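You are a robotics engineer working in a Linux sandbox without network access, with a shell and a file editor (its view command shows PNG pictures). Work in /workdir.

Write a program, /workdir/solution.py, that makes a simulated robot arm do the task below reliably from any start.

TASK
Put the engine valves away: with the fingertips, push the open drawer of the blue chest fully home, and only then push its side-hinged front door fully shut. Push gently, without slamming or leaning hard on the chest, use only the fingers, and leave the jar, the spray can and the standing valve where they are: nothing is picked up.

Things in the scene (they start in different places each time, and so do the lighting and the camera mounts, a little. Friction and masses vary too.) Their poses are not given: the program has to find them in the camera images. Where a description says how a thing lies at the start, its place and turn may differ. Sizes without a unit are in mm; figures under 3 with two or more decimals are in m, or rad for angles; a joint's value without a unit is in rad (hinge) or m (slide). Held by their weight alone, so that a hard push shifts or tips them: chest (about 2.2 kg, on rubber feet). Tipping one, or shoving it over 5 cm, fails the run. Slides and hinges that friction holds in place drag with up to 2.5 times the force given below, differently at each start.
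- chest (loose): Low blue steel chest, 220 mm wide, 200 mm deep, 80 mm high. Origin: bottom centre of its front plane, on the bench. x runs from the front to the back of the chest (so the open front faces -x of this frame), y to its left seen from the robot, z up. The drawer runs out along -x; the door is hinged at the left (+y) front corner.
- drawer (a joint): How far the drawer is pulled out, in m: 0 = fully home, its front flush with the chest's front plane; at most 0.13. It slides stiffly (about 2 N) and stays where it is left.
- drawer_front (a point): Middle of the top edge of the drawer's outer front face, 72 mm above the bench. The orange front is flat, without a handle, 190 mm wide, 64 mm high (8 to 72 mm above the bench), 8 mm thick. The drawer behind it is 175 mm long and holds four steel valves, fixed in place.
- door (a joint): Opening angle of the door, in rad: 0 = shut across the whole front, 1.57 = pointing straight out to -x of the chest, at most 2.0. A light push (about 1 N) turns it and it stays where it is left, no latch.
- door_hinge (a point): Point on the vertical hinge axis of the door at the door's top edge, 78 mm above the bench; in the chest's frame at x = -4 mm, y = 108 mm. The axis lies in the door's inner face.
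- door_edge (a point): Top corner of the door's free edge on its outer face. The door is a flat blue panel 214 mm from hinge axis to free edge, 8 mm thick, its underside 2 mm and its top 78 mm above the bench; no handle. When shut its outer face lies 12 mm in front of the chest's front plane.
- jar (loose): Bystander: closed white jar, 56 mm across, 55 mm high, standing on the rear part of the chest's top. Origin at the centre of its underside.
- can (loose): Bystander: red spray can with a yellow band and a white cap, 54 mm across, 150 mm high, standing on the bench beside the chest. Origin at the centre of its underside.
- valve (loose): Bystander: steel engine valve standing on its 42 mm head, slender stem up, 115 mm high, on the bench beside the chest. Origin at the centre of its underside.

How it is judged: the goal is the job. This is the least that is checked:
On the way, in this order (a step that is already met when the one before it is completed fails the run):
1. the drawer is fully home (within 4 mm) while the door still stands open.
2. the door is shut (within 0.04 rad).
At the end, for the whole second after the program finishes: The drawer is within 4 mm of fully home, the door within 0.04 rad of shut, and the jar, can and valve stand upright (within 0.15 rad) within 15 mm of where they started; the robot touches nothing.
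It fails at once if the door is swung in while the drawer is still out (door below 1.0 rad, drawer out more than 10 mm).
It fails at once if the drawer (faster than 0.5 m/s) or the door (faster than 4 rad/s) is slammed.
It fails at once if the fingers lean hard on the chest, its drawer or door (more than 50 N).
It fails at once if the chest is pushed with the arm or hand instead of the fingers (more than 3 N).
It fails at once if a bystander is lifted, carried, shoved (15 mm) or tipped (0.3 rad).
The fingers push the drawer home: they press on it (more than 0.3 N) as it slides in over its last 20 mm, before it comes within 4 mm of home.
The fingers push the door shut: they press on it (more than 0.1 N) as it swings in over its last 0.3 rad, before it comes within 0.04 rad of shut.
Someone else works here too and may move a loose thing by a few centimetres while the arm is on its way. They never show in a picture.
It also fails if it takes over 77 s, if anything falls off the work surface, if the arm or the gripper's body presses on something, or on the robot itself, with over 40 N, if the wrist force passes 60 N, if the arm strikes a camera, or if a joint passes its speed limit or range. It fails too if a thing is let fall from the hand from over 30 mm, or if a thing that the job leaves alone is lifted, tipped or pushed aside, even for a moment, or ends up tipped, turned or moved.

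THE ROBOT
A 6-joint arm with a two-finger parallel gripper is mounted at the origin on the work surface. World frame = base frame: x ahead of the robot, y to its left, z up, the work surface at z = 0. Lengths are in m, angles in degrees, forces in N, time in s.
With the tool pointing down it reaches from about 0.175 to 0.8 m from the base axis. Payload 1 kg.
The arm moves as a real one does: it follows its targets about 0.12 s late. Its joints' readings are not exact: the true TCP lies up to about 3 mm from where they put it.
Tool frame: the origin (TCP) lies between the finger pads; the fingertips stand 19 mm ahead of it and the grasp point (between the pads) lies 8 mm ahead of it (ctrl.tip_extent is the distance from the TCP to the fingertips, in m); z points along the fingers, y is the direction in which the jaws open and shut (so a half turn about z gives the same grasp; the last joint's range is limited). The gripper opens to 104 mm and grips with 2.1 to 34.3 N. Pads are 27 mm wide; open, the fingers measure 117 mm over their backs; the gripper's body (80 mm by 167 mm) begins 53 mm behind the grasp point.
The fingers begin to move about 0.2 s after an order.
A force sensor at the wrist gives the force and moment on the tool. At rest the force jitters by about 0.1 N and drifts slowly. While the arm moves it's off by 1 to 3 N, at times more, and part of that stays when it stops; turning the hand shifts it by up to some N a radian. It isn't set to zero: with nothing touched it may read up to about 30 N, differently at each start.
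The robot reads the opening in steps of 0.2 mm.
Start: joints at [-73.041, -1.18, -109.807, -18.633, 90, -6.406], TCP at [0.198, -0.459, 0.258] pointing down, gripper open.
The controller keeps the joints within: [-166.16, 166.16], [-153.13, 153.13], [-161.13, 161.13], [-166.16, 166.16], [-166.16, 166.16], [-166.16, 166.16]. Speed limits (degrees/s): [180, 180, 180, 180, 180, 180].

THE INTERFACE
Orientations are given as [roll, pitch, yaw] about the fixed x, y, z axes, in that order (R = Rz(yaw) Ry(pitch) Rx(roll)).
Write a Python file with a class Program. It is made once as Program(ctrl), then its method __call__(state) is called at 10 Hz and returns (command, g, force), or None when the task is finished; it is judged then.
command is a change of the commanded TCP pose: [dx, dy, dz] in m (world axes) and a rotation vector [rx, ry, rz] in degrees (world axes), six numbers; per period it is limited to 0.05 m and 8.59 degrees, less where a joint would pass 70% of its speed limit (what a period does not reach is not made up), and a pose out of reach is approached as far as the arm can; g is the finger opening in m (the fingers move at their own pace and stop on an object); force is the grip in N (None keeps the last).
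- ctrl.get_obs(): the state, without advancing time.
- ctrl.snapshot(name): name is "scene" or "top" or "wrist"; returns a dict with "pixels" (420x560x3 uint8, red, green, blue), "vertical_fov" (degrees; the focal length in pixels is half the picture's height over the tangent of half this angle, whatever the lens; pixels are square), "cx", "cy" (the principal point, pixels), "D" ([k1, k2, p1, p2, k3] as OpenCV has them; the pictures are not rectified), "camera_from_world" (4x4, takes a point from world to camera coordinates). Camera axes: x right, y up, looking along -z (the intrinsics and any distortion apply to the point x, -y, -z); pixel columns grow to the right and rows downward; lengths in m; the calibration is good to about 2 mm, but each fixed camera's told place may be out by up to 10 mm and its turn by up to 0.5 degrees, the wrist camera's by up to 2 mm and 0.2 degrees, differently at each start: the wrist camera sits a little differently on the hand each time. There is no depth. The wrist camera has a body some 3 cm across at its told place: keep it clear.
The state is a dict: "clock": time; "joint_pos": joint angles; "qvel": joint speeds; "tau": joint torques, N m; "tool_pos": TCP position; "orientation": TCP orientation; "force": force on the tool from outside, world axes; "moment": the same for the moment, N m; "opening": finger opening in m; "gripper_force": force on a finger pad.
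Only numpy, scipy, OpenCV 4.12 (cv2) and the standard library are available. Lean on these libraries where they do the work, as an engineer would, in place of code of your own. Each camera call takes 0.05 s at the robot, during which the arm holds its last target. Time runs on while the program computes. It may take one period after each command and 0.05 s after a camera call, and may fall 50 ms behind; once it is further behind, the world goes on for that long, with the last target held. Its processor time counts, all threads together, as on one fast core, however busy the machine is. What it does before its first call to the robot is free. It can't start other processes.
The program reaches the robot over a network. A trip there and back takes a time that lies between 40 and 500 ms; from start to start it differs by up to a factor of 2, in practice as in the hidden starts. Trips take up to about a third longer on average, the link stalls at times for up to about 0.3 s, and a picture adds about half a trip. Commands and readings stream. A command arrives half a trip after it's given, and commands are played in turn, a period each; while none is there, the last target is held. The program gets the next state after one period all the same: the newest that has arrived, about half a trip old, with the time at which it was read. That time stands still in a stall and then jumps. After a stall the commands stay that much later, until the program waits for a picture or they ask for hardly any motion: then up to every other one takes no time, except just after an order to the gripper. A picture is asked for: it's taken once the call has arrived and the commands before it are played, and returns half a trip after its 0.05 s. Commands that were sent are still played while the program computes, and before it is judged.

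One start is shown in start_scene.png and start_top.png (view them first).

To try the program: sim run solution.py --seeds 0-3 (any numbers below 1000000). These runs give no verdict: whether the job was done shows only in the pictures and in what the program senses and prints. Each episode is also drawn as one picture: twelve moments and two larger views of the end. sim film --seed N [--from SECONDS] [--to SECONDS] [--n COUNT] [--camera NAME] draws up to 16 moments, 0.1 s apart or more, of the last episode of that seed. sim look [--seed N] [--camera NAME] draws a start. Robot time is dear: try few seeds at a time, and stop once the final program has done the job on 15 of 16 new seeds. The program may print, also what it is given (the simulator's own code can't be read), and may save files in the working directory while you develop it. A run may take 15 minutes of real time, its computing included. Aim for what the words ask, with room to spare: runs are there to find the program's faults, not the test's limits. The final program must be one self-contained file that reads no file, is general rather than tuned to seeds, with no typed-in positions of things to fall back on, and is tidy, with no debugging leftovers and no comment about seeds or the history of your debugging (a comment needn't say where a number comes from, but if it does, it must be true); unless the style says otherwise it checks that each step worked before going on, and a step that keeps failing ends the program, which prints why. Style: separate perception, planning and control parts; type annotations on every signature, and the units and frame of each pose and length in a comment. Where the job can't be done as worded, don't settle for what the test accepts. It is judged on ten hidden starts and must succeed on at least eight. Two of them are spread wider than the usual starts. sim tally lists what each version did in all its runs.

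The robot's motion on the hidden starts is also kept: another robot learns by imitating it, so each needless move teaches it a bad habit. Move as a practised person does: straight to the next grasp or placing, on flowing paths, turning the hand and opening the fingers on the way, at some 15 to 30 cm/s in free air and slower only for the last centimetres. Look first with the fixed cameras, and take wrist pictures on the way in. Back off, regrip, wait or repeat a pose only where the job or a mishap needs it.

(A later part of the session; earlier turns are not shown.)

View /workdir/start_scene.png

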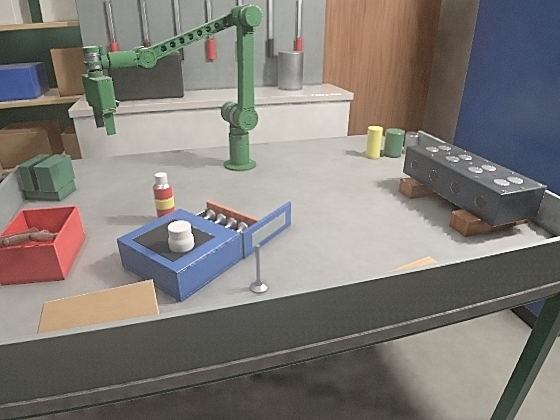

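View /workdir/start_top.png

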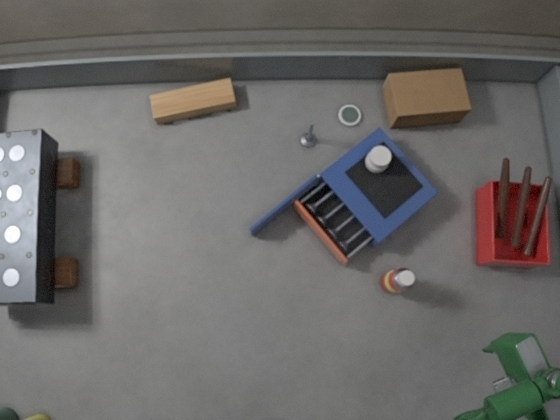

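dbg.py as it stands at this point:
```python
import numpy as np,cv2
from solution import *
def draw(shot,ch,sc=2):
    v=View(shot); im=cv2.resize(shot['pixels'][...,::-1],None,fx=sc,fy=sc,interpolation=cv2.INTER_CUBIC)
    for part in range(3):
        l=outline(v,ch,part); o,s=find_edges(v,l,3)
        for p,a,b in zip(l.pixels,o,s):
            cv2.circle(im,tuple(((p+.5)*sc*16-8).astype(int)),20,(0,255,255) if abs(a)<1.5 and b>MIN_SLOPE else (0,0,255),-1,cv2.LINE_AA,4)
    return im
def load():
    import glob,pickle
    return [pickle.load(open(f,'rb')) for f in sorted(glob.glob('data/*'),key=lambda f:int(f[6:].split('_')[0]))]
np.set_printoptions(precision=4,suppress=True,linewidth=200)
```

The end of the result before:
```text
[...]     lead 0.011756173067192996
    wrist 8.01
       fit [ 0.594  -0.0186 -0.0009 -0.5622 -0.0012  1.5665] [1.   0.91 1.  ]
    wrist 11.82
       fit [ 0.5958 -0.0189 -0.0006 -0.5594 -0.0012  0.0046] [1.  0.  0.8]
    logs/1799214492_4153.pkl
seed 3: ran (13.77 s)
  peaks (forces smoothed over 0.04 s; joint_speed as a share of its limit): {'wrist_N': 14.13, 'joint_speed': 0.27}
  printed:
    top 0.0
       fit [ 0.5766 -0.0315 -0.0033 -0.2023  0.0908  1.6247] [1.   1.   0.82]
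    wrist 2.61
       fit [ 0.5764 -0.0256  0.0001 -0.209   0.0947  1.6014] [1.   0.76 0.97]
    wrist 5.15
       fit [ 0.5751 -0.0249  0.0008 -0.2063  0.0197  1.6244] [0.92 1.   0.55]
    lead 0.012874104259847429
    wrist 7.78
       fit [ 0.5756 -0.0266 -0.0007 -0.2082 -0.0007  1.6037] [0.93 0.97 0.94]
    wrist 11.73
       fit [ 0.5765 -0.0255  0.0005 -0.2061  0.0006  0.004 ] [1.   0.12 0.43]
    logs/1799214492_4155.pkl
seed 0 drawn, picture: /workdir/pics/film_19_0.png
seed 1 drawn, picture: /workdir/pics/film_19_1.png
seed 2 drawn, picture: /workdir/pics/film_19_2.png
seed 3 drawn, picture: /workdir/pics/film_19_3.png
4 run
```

```bash
cd /workdir; cat > show.py <<'E'
from dbg import *
import pickle,sys,glob
def trace(f):
    L=pickle.load(open(f,'rb')); c=Chest(*L['pics'][1]['fit']); R=c.frame()[0]; f0=L['st'][0][0]['force']
    for st,tip,pos in L['st']:
        rt=st['tool_pos']+Rotation.from_euler('xyz',st['orientation'],degrees=True).apply([0,0,.019])
        print('%.2f'%st['clock'],(c.to_part(tip)*1e3).round(1),(c.to_part(rt)*1e3).round(1),((st['force']-f0)@R).round(1))
if __name__=='__main__':
    out=[]
    for f in sys.argv[1:]:
        L=pickle.load(open(f,'rb')); out.append(np.hstack([draw(p['shot'],Chest(*p['fit']),1) for p in L['pics'][-4:]]))
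    cv2.imwrite('m.png',np.vstack(out))
E
python3 show.py logs/*; python3 -c "
from show import *
trace('logs/1799214492_4153.pkl')" | tail -n +25
```

View /workdir/m.png

View /workdir/pics/film_19_1.png

```text
2.72 [-116.2   -3.7  176.4] [-114.9  -89.8  187.4] [-1.1  0.6 -1.9]
2.84 [-116.4    4.   175.6] [-115.9  -57.2  184.1] [-0.1  0.  -1.6]
2.94 [-116.4    6.7  175.4] [-116.6  -34.8  181.8] [-0.4  0.4 -0.2]
3.05 [-116.8    6.4  172.6] [-117.2  -16.   179.7] [ 0.9 -1.   0.4]
3.48 [-117.8    5.5  164.5] [-115.2    5.2  178.1] [ 0.2 -0.   0.2]
3.57 [-119.4    4.1  150.9] [-115.1    5.2  178.1] [ 0.2 -0.1  0.2]
3.67 [-121.4    2.4  131.9] [-114.6    5.5  177.8] [ 0.4 -0.6  0.5]
3.74 [-123.     1.   112.5] [-114.4    5.7  175.7] [ 0.4 -0.4  0.6]
3.85 [-124.     0.2   95.5] [-115.6    4.8  167.9] [-0.3 -0.2  2.2]
3.98 [-124.1   -0.    80.5] [-117.4    3.4  151.6] [-0.3  1.   0.4]
4.08 [-122.6   -0.    67.2] [-119.2    1.9  133.3] [ 1.8  0.4 -0.8]
4.17 [-117.8   -0.    57. ] [-120.7    0.5  117.6] [-2.8 -0.7  0.6]
4.26 [-110.5   -0.    52.4] [-121.6   -0.2  102.9] [1.5 0.9 0.1]
4.37 [-100.   -0.   52.] [-121.9   -0.6   86.4] [-1.5 -0.4 -0.1]
4.47 [-89.  -0.  52.] [-120.7   -1.3   71.5] [-1.8  0.2  0.8]
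4.54 [-78.  -0.  52.] [-118.8   -1.8   63.7] [-0.9 -0.6 -0.1]
4.66 [-67.  -0.  52.] [-111.4   -1.9   56.1] [-0.4 -0.   0.4]
4.73 [-56.  -0.  52.] [-104.    -1.6   54.9] [1.1 0.3 1.2]
4.73 [-45.   0.  52.] [-104.    -1.6   54.9] [1.1 0.3 1.2]
4.97 [-36.8  -0.   52. ] [-79.9  -1.2  54.9] [-2.8 -0.9  0.4]
5.08 [-34.  -0.  52.] [-75.7  -1.1  54.8] [-4.3 -0.6  2.2]
5.17 [-34.  -0.  52.] [-67.1  -1.   54.8] [-4.1 -1.2  1.9]
5.28 [-34.  -0.  52.] [-56.4  -0.9  54.8] [-3.8  0.3  2.9]
5.34 [-31.3   0.   52. ] [-49.1  -0.9  54.9] [-4.   0.2  1.9]
5.81 [-26.5   0.   52. ] [-32.6  -0.8  54.9] [-3.   1.7  2. ]
5.92 [-22.5   0.   52. ] [-32.6  -0.9  54.9] [-3.1  1.8  2.1]
5.98 [-19.3   0.   52. ] [-32.1  -0.8  54.9] [-3.4  2.   2.1]
6.12 [-16.6   0.   52. ] [-28.3  -0.9  54.9] [-3.6  2.4  1.9]
6.17 [-14.5   0.   52. ] [-26.2  -0.9  54.9] [-3.5  3.2  2.1]
6.32 [-13.1   0.   52. ] [-21.1  -0.9  54.9] [-3.1  3.   1.8]
6.41 [-12.2   0.   52. ] [-18.2  -1.   54.8] [-3.4  2.9  1.4]
6.52 [-12.2   0.   52. ] [-15.3  -1.2  54.7] [-3.1  2.6  1.5]
6.58 [-12.2   0.   52. ] [-13.9  -1.3  54.7] [-2.7  3.1  0.7]
6.71 [-13.9   0.4  54.1] [-12.8  -1.2  54.5] [-11.2   0.8   6.6]
6.80 [-18.9   2.   60.2] [-12.6  -1.1  54.4] [-13.9   0.    8.7]
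6.89 [-27.4   6.   69.6] [-12.6  -1.1  54.4] [-14.3  -0.1   9.5]
7.02 [-39.4  14.6  81.2] [-12.7  -1.1  54.4] [-12.3   0.5   8.1]
7.12 [-53.6  28.9  92.5] [-13.3  -2.4  55.6] [-0.6  1.9 -1.1]
7.20 [-67.7  47.2 101.3] [-14.3  -3.9  61.4] [ 0.5 -0.  -0.1]
7.31 [-81.3  68.4 107.6] [-22.3   0.3  71.7] [ 0.3 -0.2  0.3]
7.38 [-94.1  91.5 111.9] [-30.4   6.3  80. ] [-0.6 -0.9 -0.2]
7.52 [-104.8  113.   114.1] [-47.7  24.3  94.7] [ 1.4  1.2 -0.2]
7.60 [-112.7  130.   115.1] [-60.   38.7 101. ] [ 1.  -0.5  1.1]
7.69 [-118.1  142.2  115.4] [-72.5  57.3 107.1] [ 0.1 -0.5 -0.7]
7.82 [-121.3  149.5  115.5] [-88.4  85.5 113.3] [-1.2 -1.3  1.2]
7.92 [-122.3  152.1  115.5] [-100.3  108.2  117. ] [-0.7 -0.1  0.4]
8.01 [-122.4  151.9  112.7] [-107.6  123.5  118.2] [-0.3  0.2  1.5]
8.44 [-122.6  151.3  104.7] [-120.3  149.9  118.3] [ 0.8 -0.1 -0.1]
8.53 [-123.1  149.6   91.3] [-120.4  150.1  118.3] [0.2 0.1 0.2]
8.63 [-124.   146.2   77.3] [-120.4  150.3  117.3] [ 0.5 -0.4 -0.1]
8.73 [-125.3  140.9   65.5] [-119.8  151.   114.5] [ 1.4  0.4 -0.9]
8.84 [-127.   133.2   56.8] [-120.7  150.2  104.2] [-0.4 -1.1  1.1]
8.90 [-129.3  123.2   52.5] [-121.5  149.2   97.5] [-0.   0.6  0.4]
9.04 [-130.7  111.2   52.1] [-122.8  145.1   80.5] [ 0.  -0.2  0.5]
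9.12 [-130.2   96.1   52.1] [-123.9  140.6   70.7] [ 1.3 -0.7 -0.5]
9.22 [-127.9   81.    52.1] [-125.7  133.1   61.6] [ 1.   0.6 -2.3]
9.34 [-123.8   66.4   52.1] [-128.1  122.    55.4] [-0.1  2.8  2.4]
9.41 [-118.    52.4   52.1] [-128.5  114.6   55. ] [0.5 2.6 1.7]
9.53 [-110.4   39.2   52.1] [-128.4   98.5   54.3] [ 1.   0.6 -1. ]
9.62 [-101.4   27.    52.1] [-126.8   84.9   54. ] [ 0.6  0.9 -0.6]
9.74 [-90.9  16.   52.1] [-122.1   66.3   54. ] [ 1.6  1.9 -1. ]
9.80 [-79.2   6.3  52.1] [-118.9   57.8   54.1] [ 1.   0.9 -0.6]
9.93 [-66.4  -1.9  52.1] [-110.1   40.8   54.2] [-0.3 -0.   0.2]
10.03 [-53.9  -7.9  52.1] [-100.7   27.5   54.3] [-1.4  2.4  0.4]
10.12 [-44.6 -11.3  52.1] [-92.4  18.1  54.9] [ 0.3  0.8 -0.7]
10.24 [-37.9 -13.3  52.1] [-78.7   5.5  54.6] [-0.5 -0.4  0.4]
10.32 [-33.2 -14.5  52.1] [-69.2  -0.8  54.6] [-0.   1.  -1.1]
10.44 [-29.8 -15.2  52.1] [-53.6  -8.7  54.9] [-0.6  0.9 -0.1]
10.52 [-27.3 -15.7  52.1] [-46.1 -11.8  54.9] [-0.3  1.6 -0.1]
10.64 [-26.1 -15.9  52.1] [-37.  -14.9  54.9] [-0.1  1.3 -0.8]
10.72 [-25.1 -16.1  52.1] [-32.7 -15.9  54.9] [-0.9  1.4 -0.1]
10.84 [-25.1 -16.1  52.1] [-28.5 -16.8  54.9] [-0.5 -0.1 -0.1]
10.94 [-25.1 -16.1  52.1] [-26.1 -17.2  54.9] [-0.4  0.3 -0. ]
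11.04 [-27.4 -16.   53.7] [-24.9 -17.3  54.7] [-3.4  0.   1.9]
11.14 [-33.9 -16.   58.6] [-24.7 -17.2  54.6] [-6.8 -0.8  3.9]
11.24 [-44.1 -16.   67.6] [-24.7 -17.2  54.6] [-7.1 -0.9  4.5]
11.32 [-56.1 -16.   80.5] [-24.7 -17.2  54.6] [-6.9 -0.9  4.4]
11.44 [-66.9 -16.   94.5] [-25.8 -18.5  56.7] [ 0.5  0.1 -0. ]
11.53 [-74.4 -16.  105.8] [-29.9 -21.4  61.6] [ 1.  -1.  -0.4]
11.63 [-78.7 -16.  112.7] [-40.1 -20.   70.3] [-0.3  0.3 -1.3]
11.72 [-80.1 -16.  115.1] [-50.1 -19.9  81.5] [-0.7  1.   0.8]
11.82 [-80.1 -16.  115.1] [-60.7 -19.2  94.9] [ 0.5 -1.2  0.5]
```

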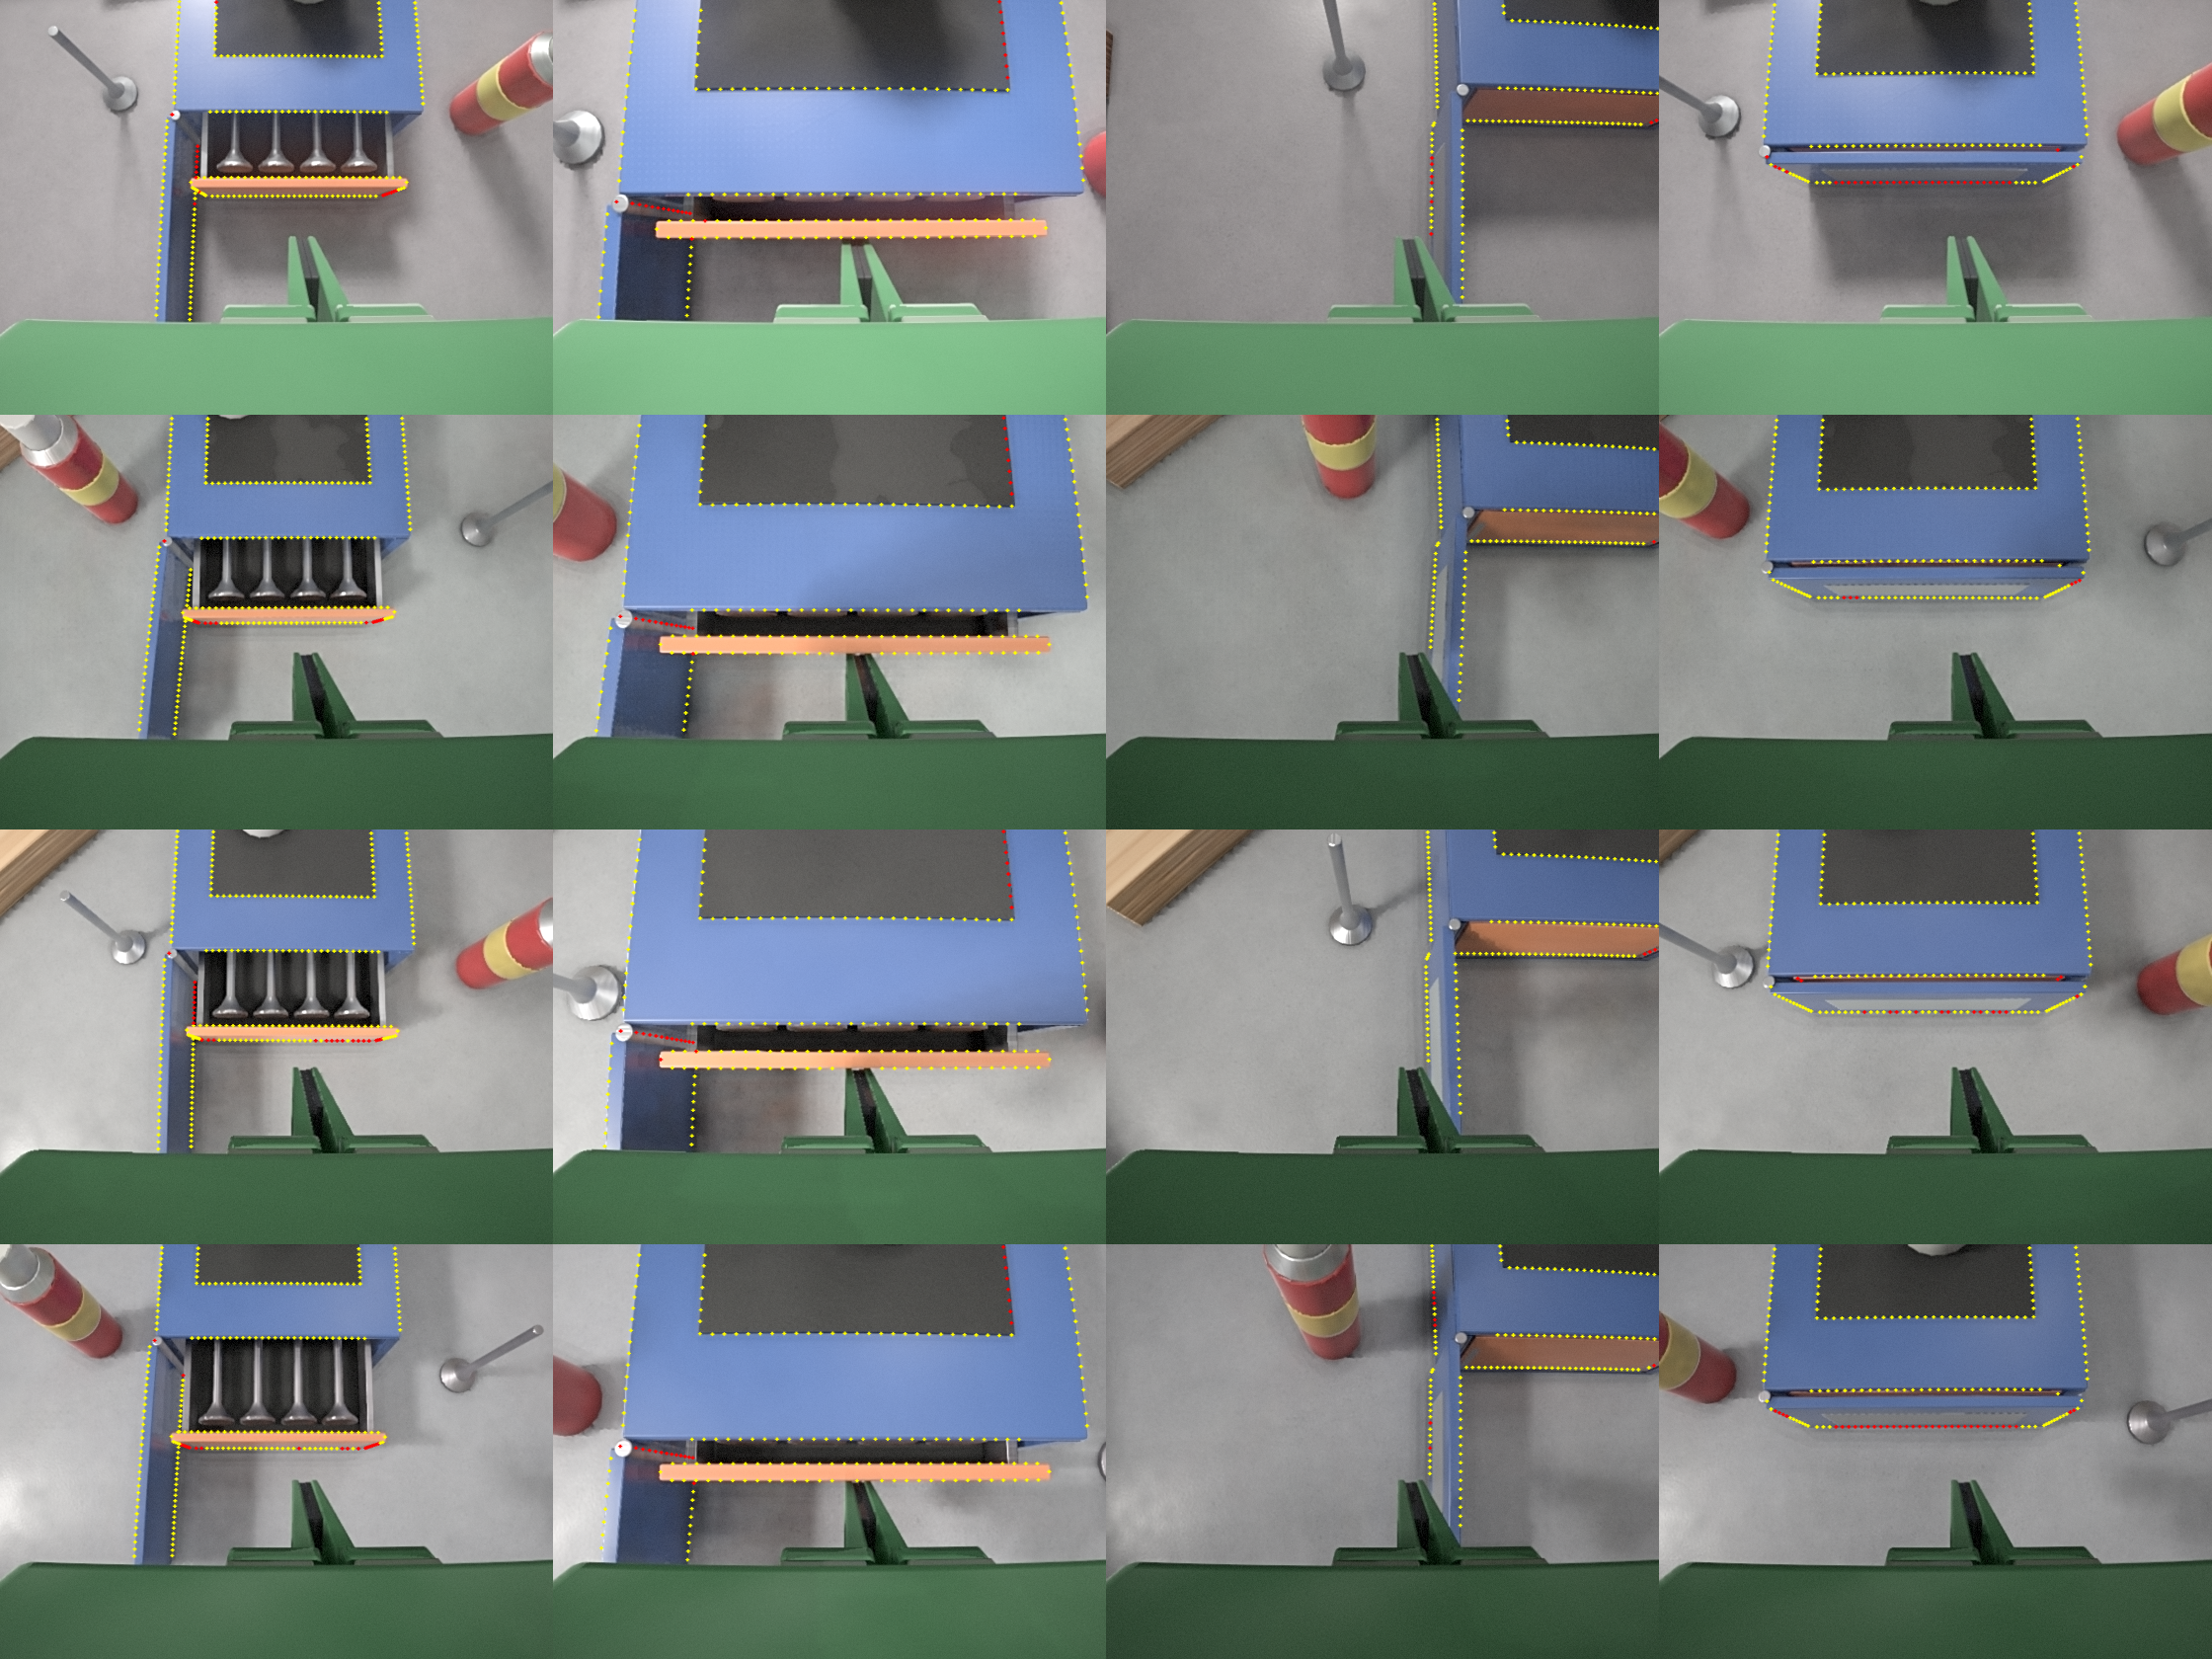

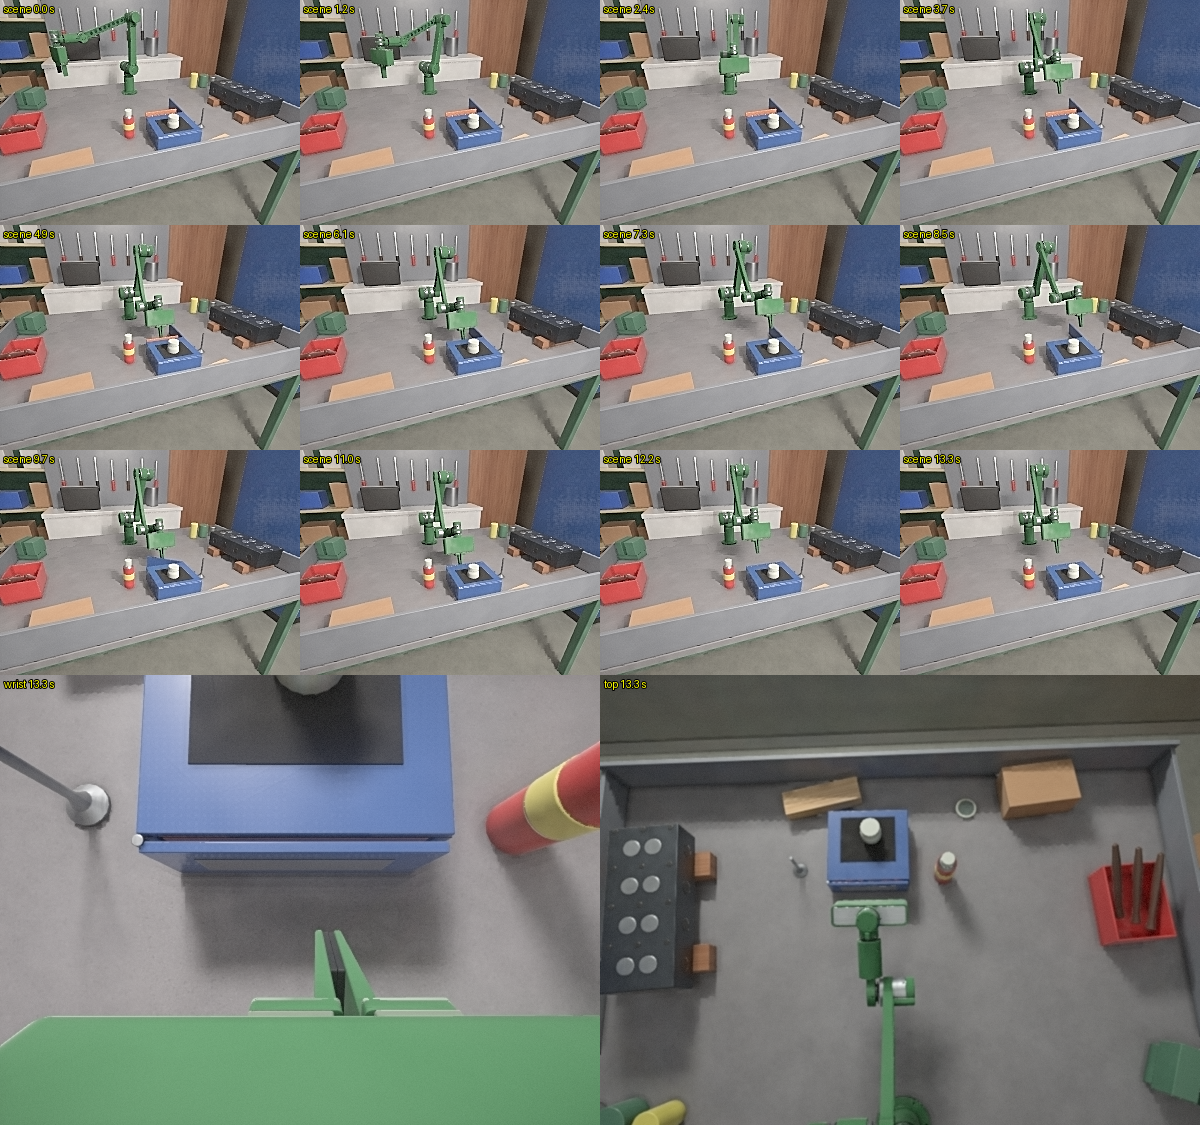

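```bash
cd /workdir; cat > kin.py <<'E'
from dbg import *
import pickle,glob
S=[x[0] for f in glob.glob('logs/*') for x in pickle.load(open(f,'rb'))['st']][::2]
Q=np.radians([s['joint_pos'] for s in S]); P=np.array([s['tool_pos'] for s in S]); R=Rotation.from_euler('xyz',[s['orientation'] for s in S],degrees=True)
import itertools
best=[]
for ax in itertools.product(['y','-y'],['y','-y'],['y','-y'],['x','-x','z','-z'],['x','-x','y','-y','z','-z']):
    A=[np.eye(3)['xyz'.index(a[-1])]*(-1 if a[0]=='-' else 1) for a in ('z',)+ax]
    r=Rotation.identity(len(Q)); Rs=[]
    for i in range(6): r=r*Rotation.from_rotvec(Q[:,i:i+1]*A[i]); Rs.append(r.as_matrix())
    e=r.inv()*R; best.append(((e*e.mean().inv()).magnitude().mean(),ax,Rs,e.mean()))
best.sort(key=lambda b:b[0]); print([(b[0],b[1]) for b in best[:3]]); Rs=best[0][2]; print(best[0][3].as_matrix())
M=np.concatenate(Rs,2).reshape(-1,18); x=np.linalg.lstsq(M,P.ravel(),rcond=1e-5)[0]; print(x.reshape(6,3),np.abs(M@x-P.ravel()).max())
print(np.degrees(Q.min(0)),np.degrees(Q.max(0)))
for f in sorted(glob.glob('logs/*')):
  for k in (1,2,3,4):
    p=pickle.load(open(f,'rb'))['pics'][k]; v=View(p['shot']); c=Chest(*p['fit']); l=outline(v,c,0); o,s=find_edges(v,l,3); X=l.points
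    g={'front':X[:,0]==0,'L':X[:,1]==.11,'R':X[:,1]==-.11,'matF':X[:,0]==.05,'matL':X[:,1]==.075,'matR':X[:,1]==-.075}
    print(k,{a:round(float(np.median(o[m])),2) for a,m in g.items() if m.any()})
E
python3 kin.py
```

```text
[(np.float64(4.2972357746498715e-16), ('y', '-y', 'y', 'z', '-y')), (np.float64(0.11114433199056573), ('y', '-y', 'y', 'x', 'x')), (np.float64(0.11197856020123041), ('y', '-y', 'y', '-x', 'x'))]
[[ 0. -1.  0.]
 [ 0.  0. -1.]
 [ 1.  0.  0.]]
[[ 0.      0.0139  0.208 ]
 [ 0.      0.0139  0.3523]
 [ 0.      0.0139  0.3626]
 [-0.      0.0139  0.0802]
 [-0.     -0.0934  0.0802]
 [-0.     -0.0934 -0.    ]] 1.2906342661267445e-15
[ -73.043   -23.213  -144.9013  -92.856    74.6035   -6.6794] [  21.2162   34.1871 -110.0235  -18.3417   93.5782   46.9402]
1 {'front': 0.42, 'L': -0.07, 'R': 0.07, 'matF': 0.36, 'matL': -0.02, 'matR': 0.78}
2 {'front': 0.22, 'L': 0.12, 'R': 0.2, 'matF': 0.48, 'matL': 0.87, 'matR': 1.93}
3 {'front': -0.01, 'L': -0.2, 'matF': 0.09, 'matL': -1.04}
4 {'front': 0.36, 'L': -0.06, 'R': 0.11, 'matF': 0.76, 'matL': 0.43, 'matR': 1.0}
1 {'front': -0.2, 'L': -0.0, 'R': 0.16, 'matF': -0.19, 'matL': 0.13, 'matR': 0.57}
2 {'front': -0.34, 'L': 0.35, 'R': 0.5, 'matF': -0.51, 'matL': 0.52, 'matR': 2.09}
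3 {'front': 0.09, 'L': -0.25, 'matF': 0.07, 'matL': -1.11}
4 {'front': 0.31, 'L': 0.1, 'R': 0.18, 'matF': 0.15, 'matL': 0.35, 'matR': 1.05}
1 {'front': 0.05, 'L': 0.08, 'R': 0.13, 'matF': 0.07, 'matL': 0.21, 'matR': 0.64}
2 {'front': -0.35, 'L': 0.39, 'R': 0.39, 'matF': -0.46, 'matL': 1.02, 'matR': 1.99}
3 {'front': 0.05, 'L': -0.15, 'matF': 0.05, 'matL': -0.82}
4 {'front': 0.3, 'L': 0.1, 'R': 0.16, 'matF': 0.21, 'matL': 0.78, 'matR': 0.98}
1 {'front': 0.13, 'L': 0.1, 'R': 0.01, 'matF': 0.1, 'matL': 0.34, 'matR': 0.44}
2 {'front': -0.32, 'L': 0.33, 'R': 0.39, 'matF': -0.32, 'matL': 0.89, 'matR': 1.98}
3 {'front': 0.16, 'L': -0.42, 'matF': 0.15, 'matL': -0.91}
4 {'front': 0.25, 'L': 0.11, 'R': 0.1, 'matF': 0.23, 'matL': 0.69, 'matR': 0.88}
```

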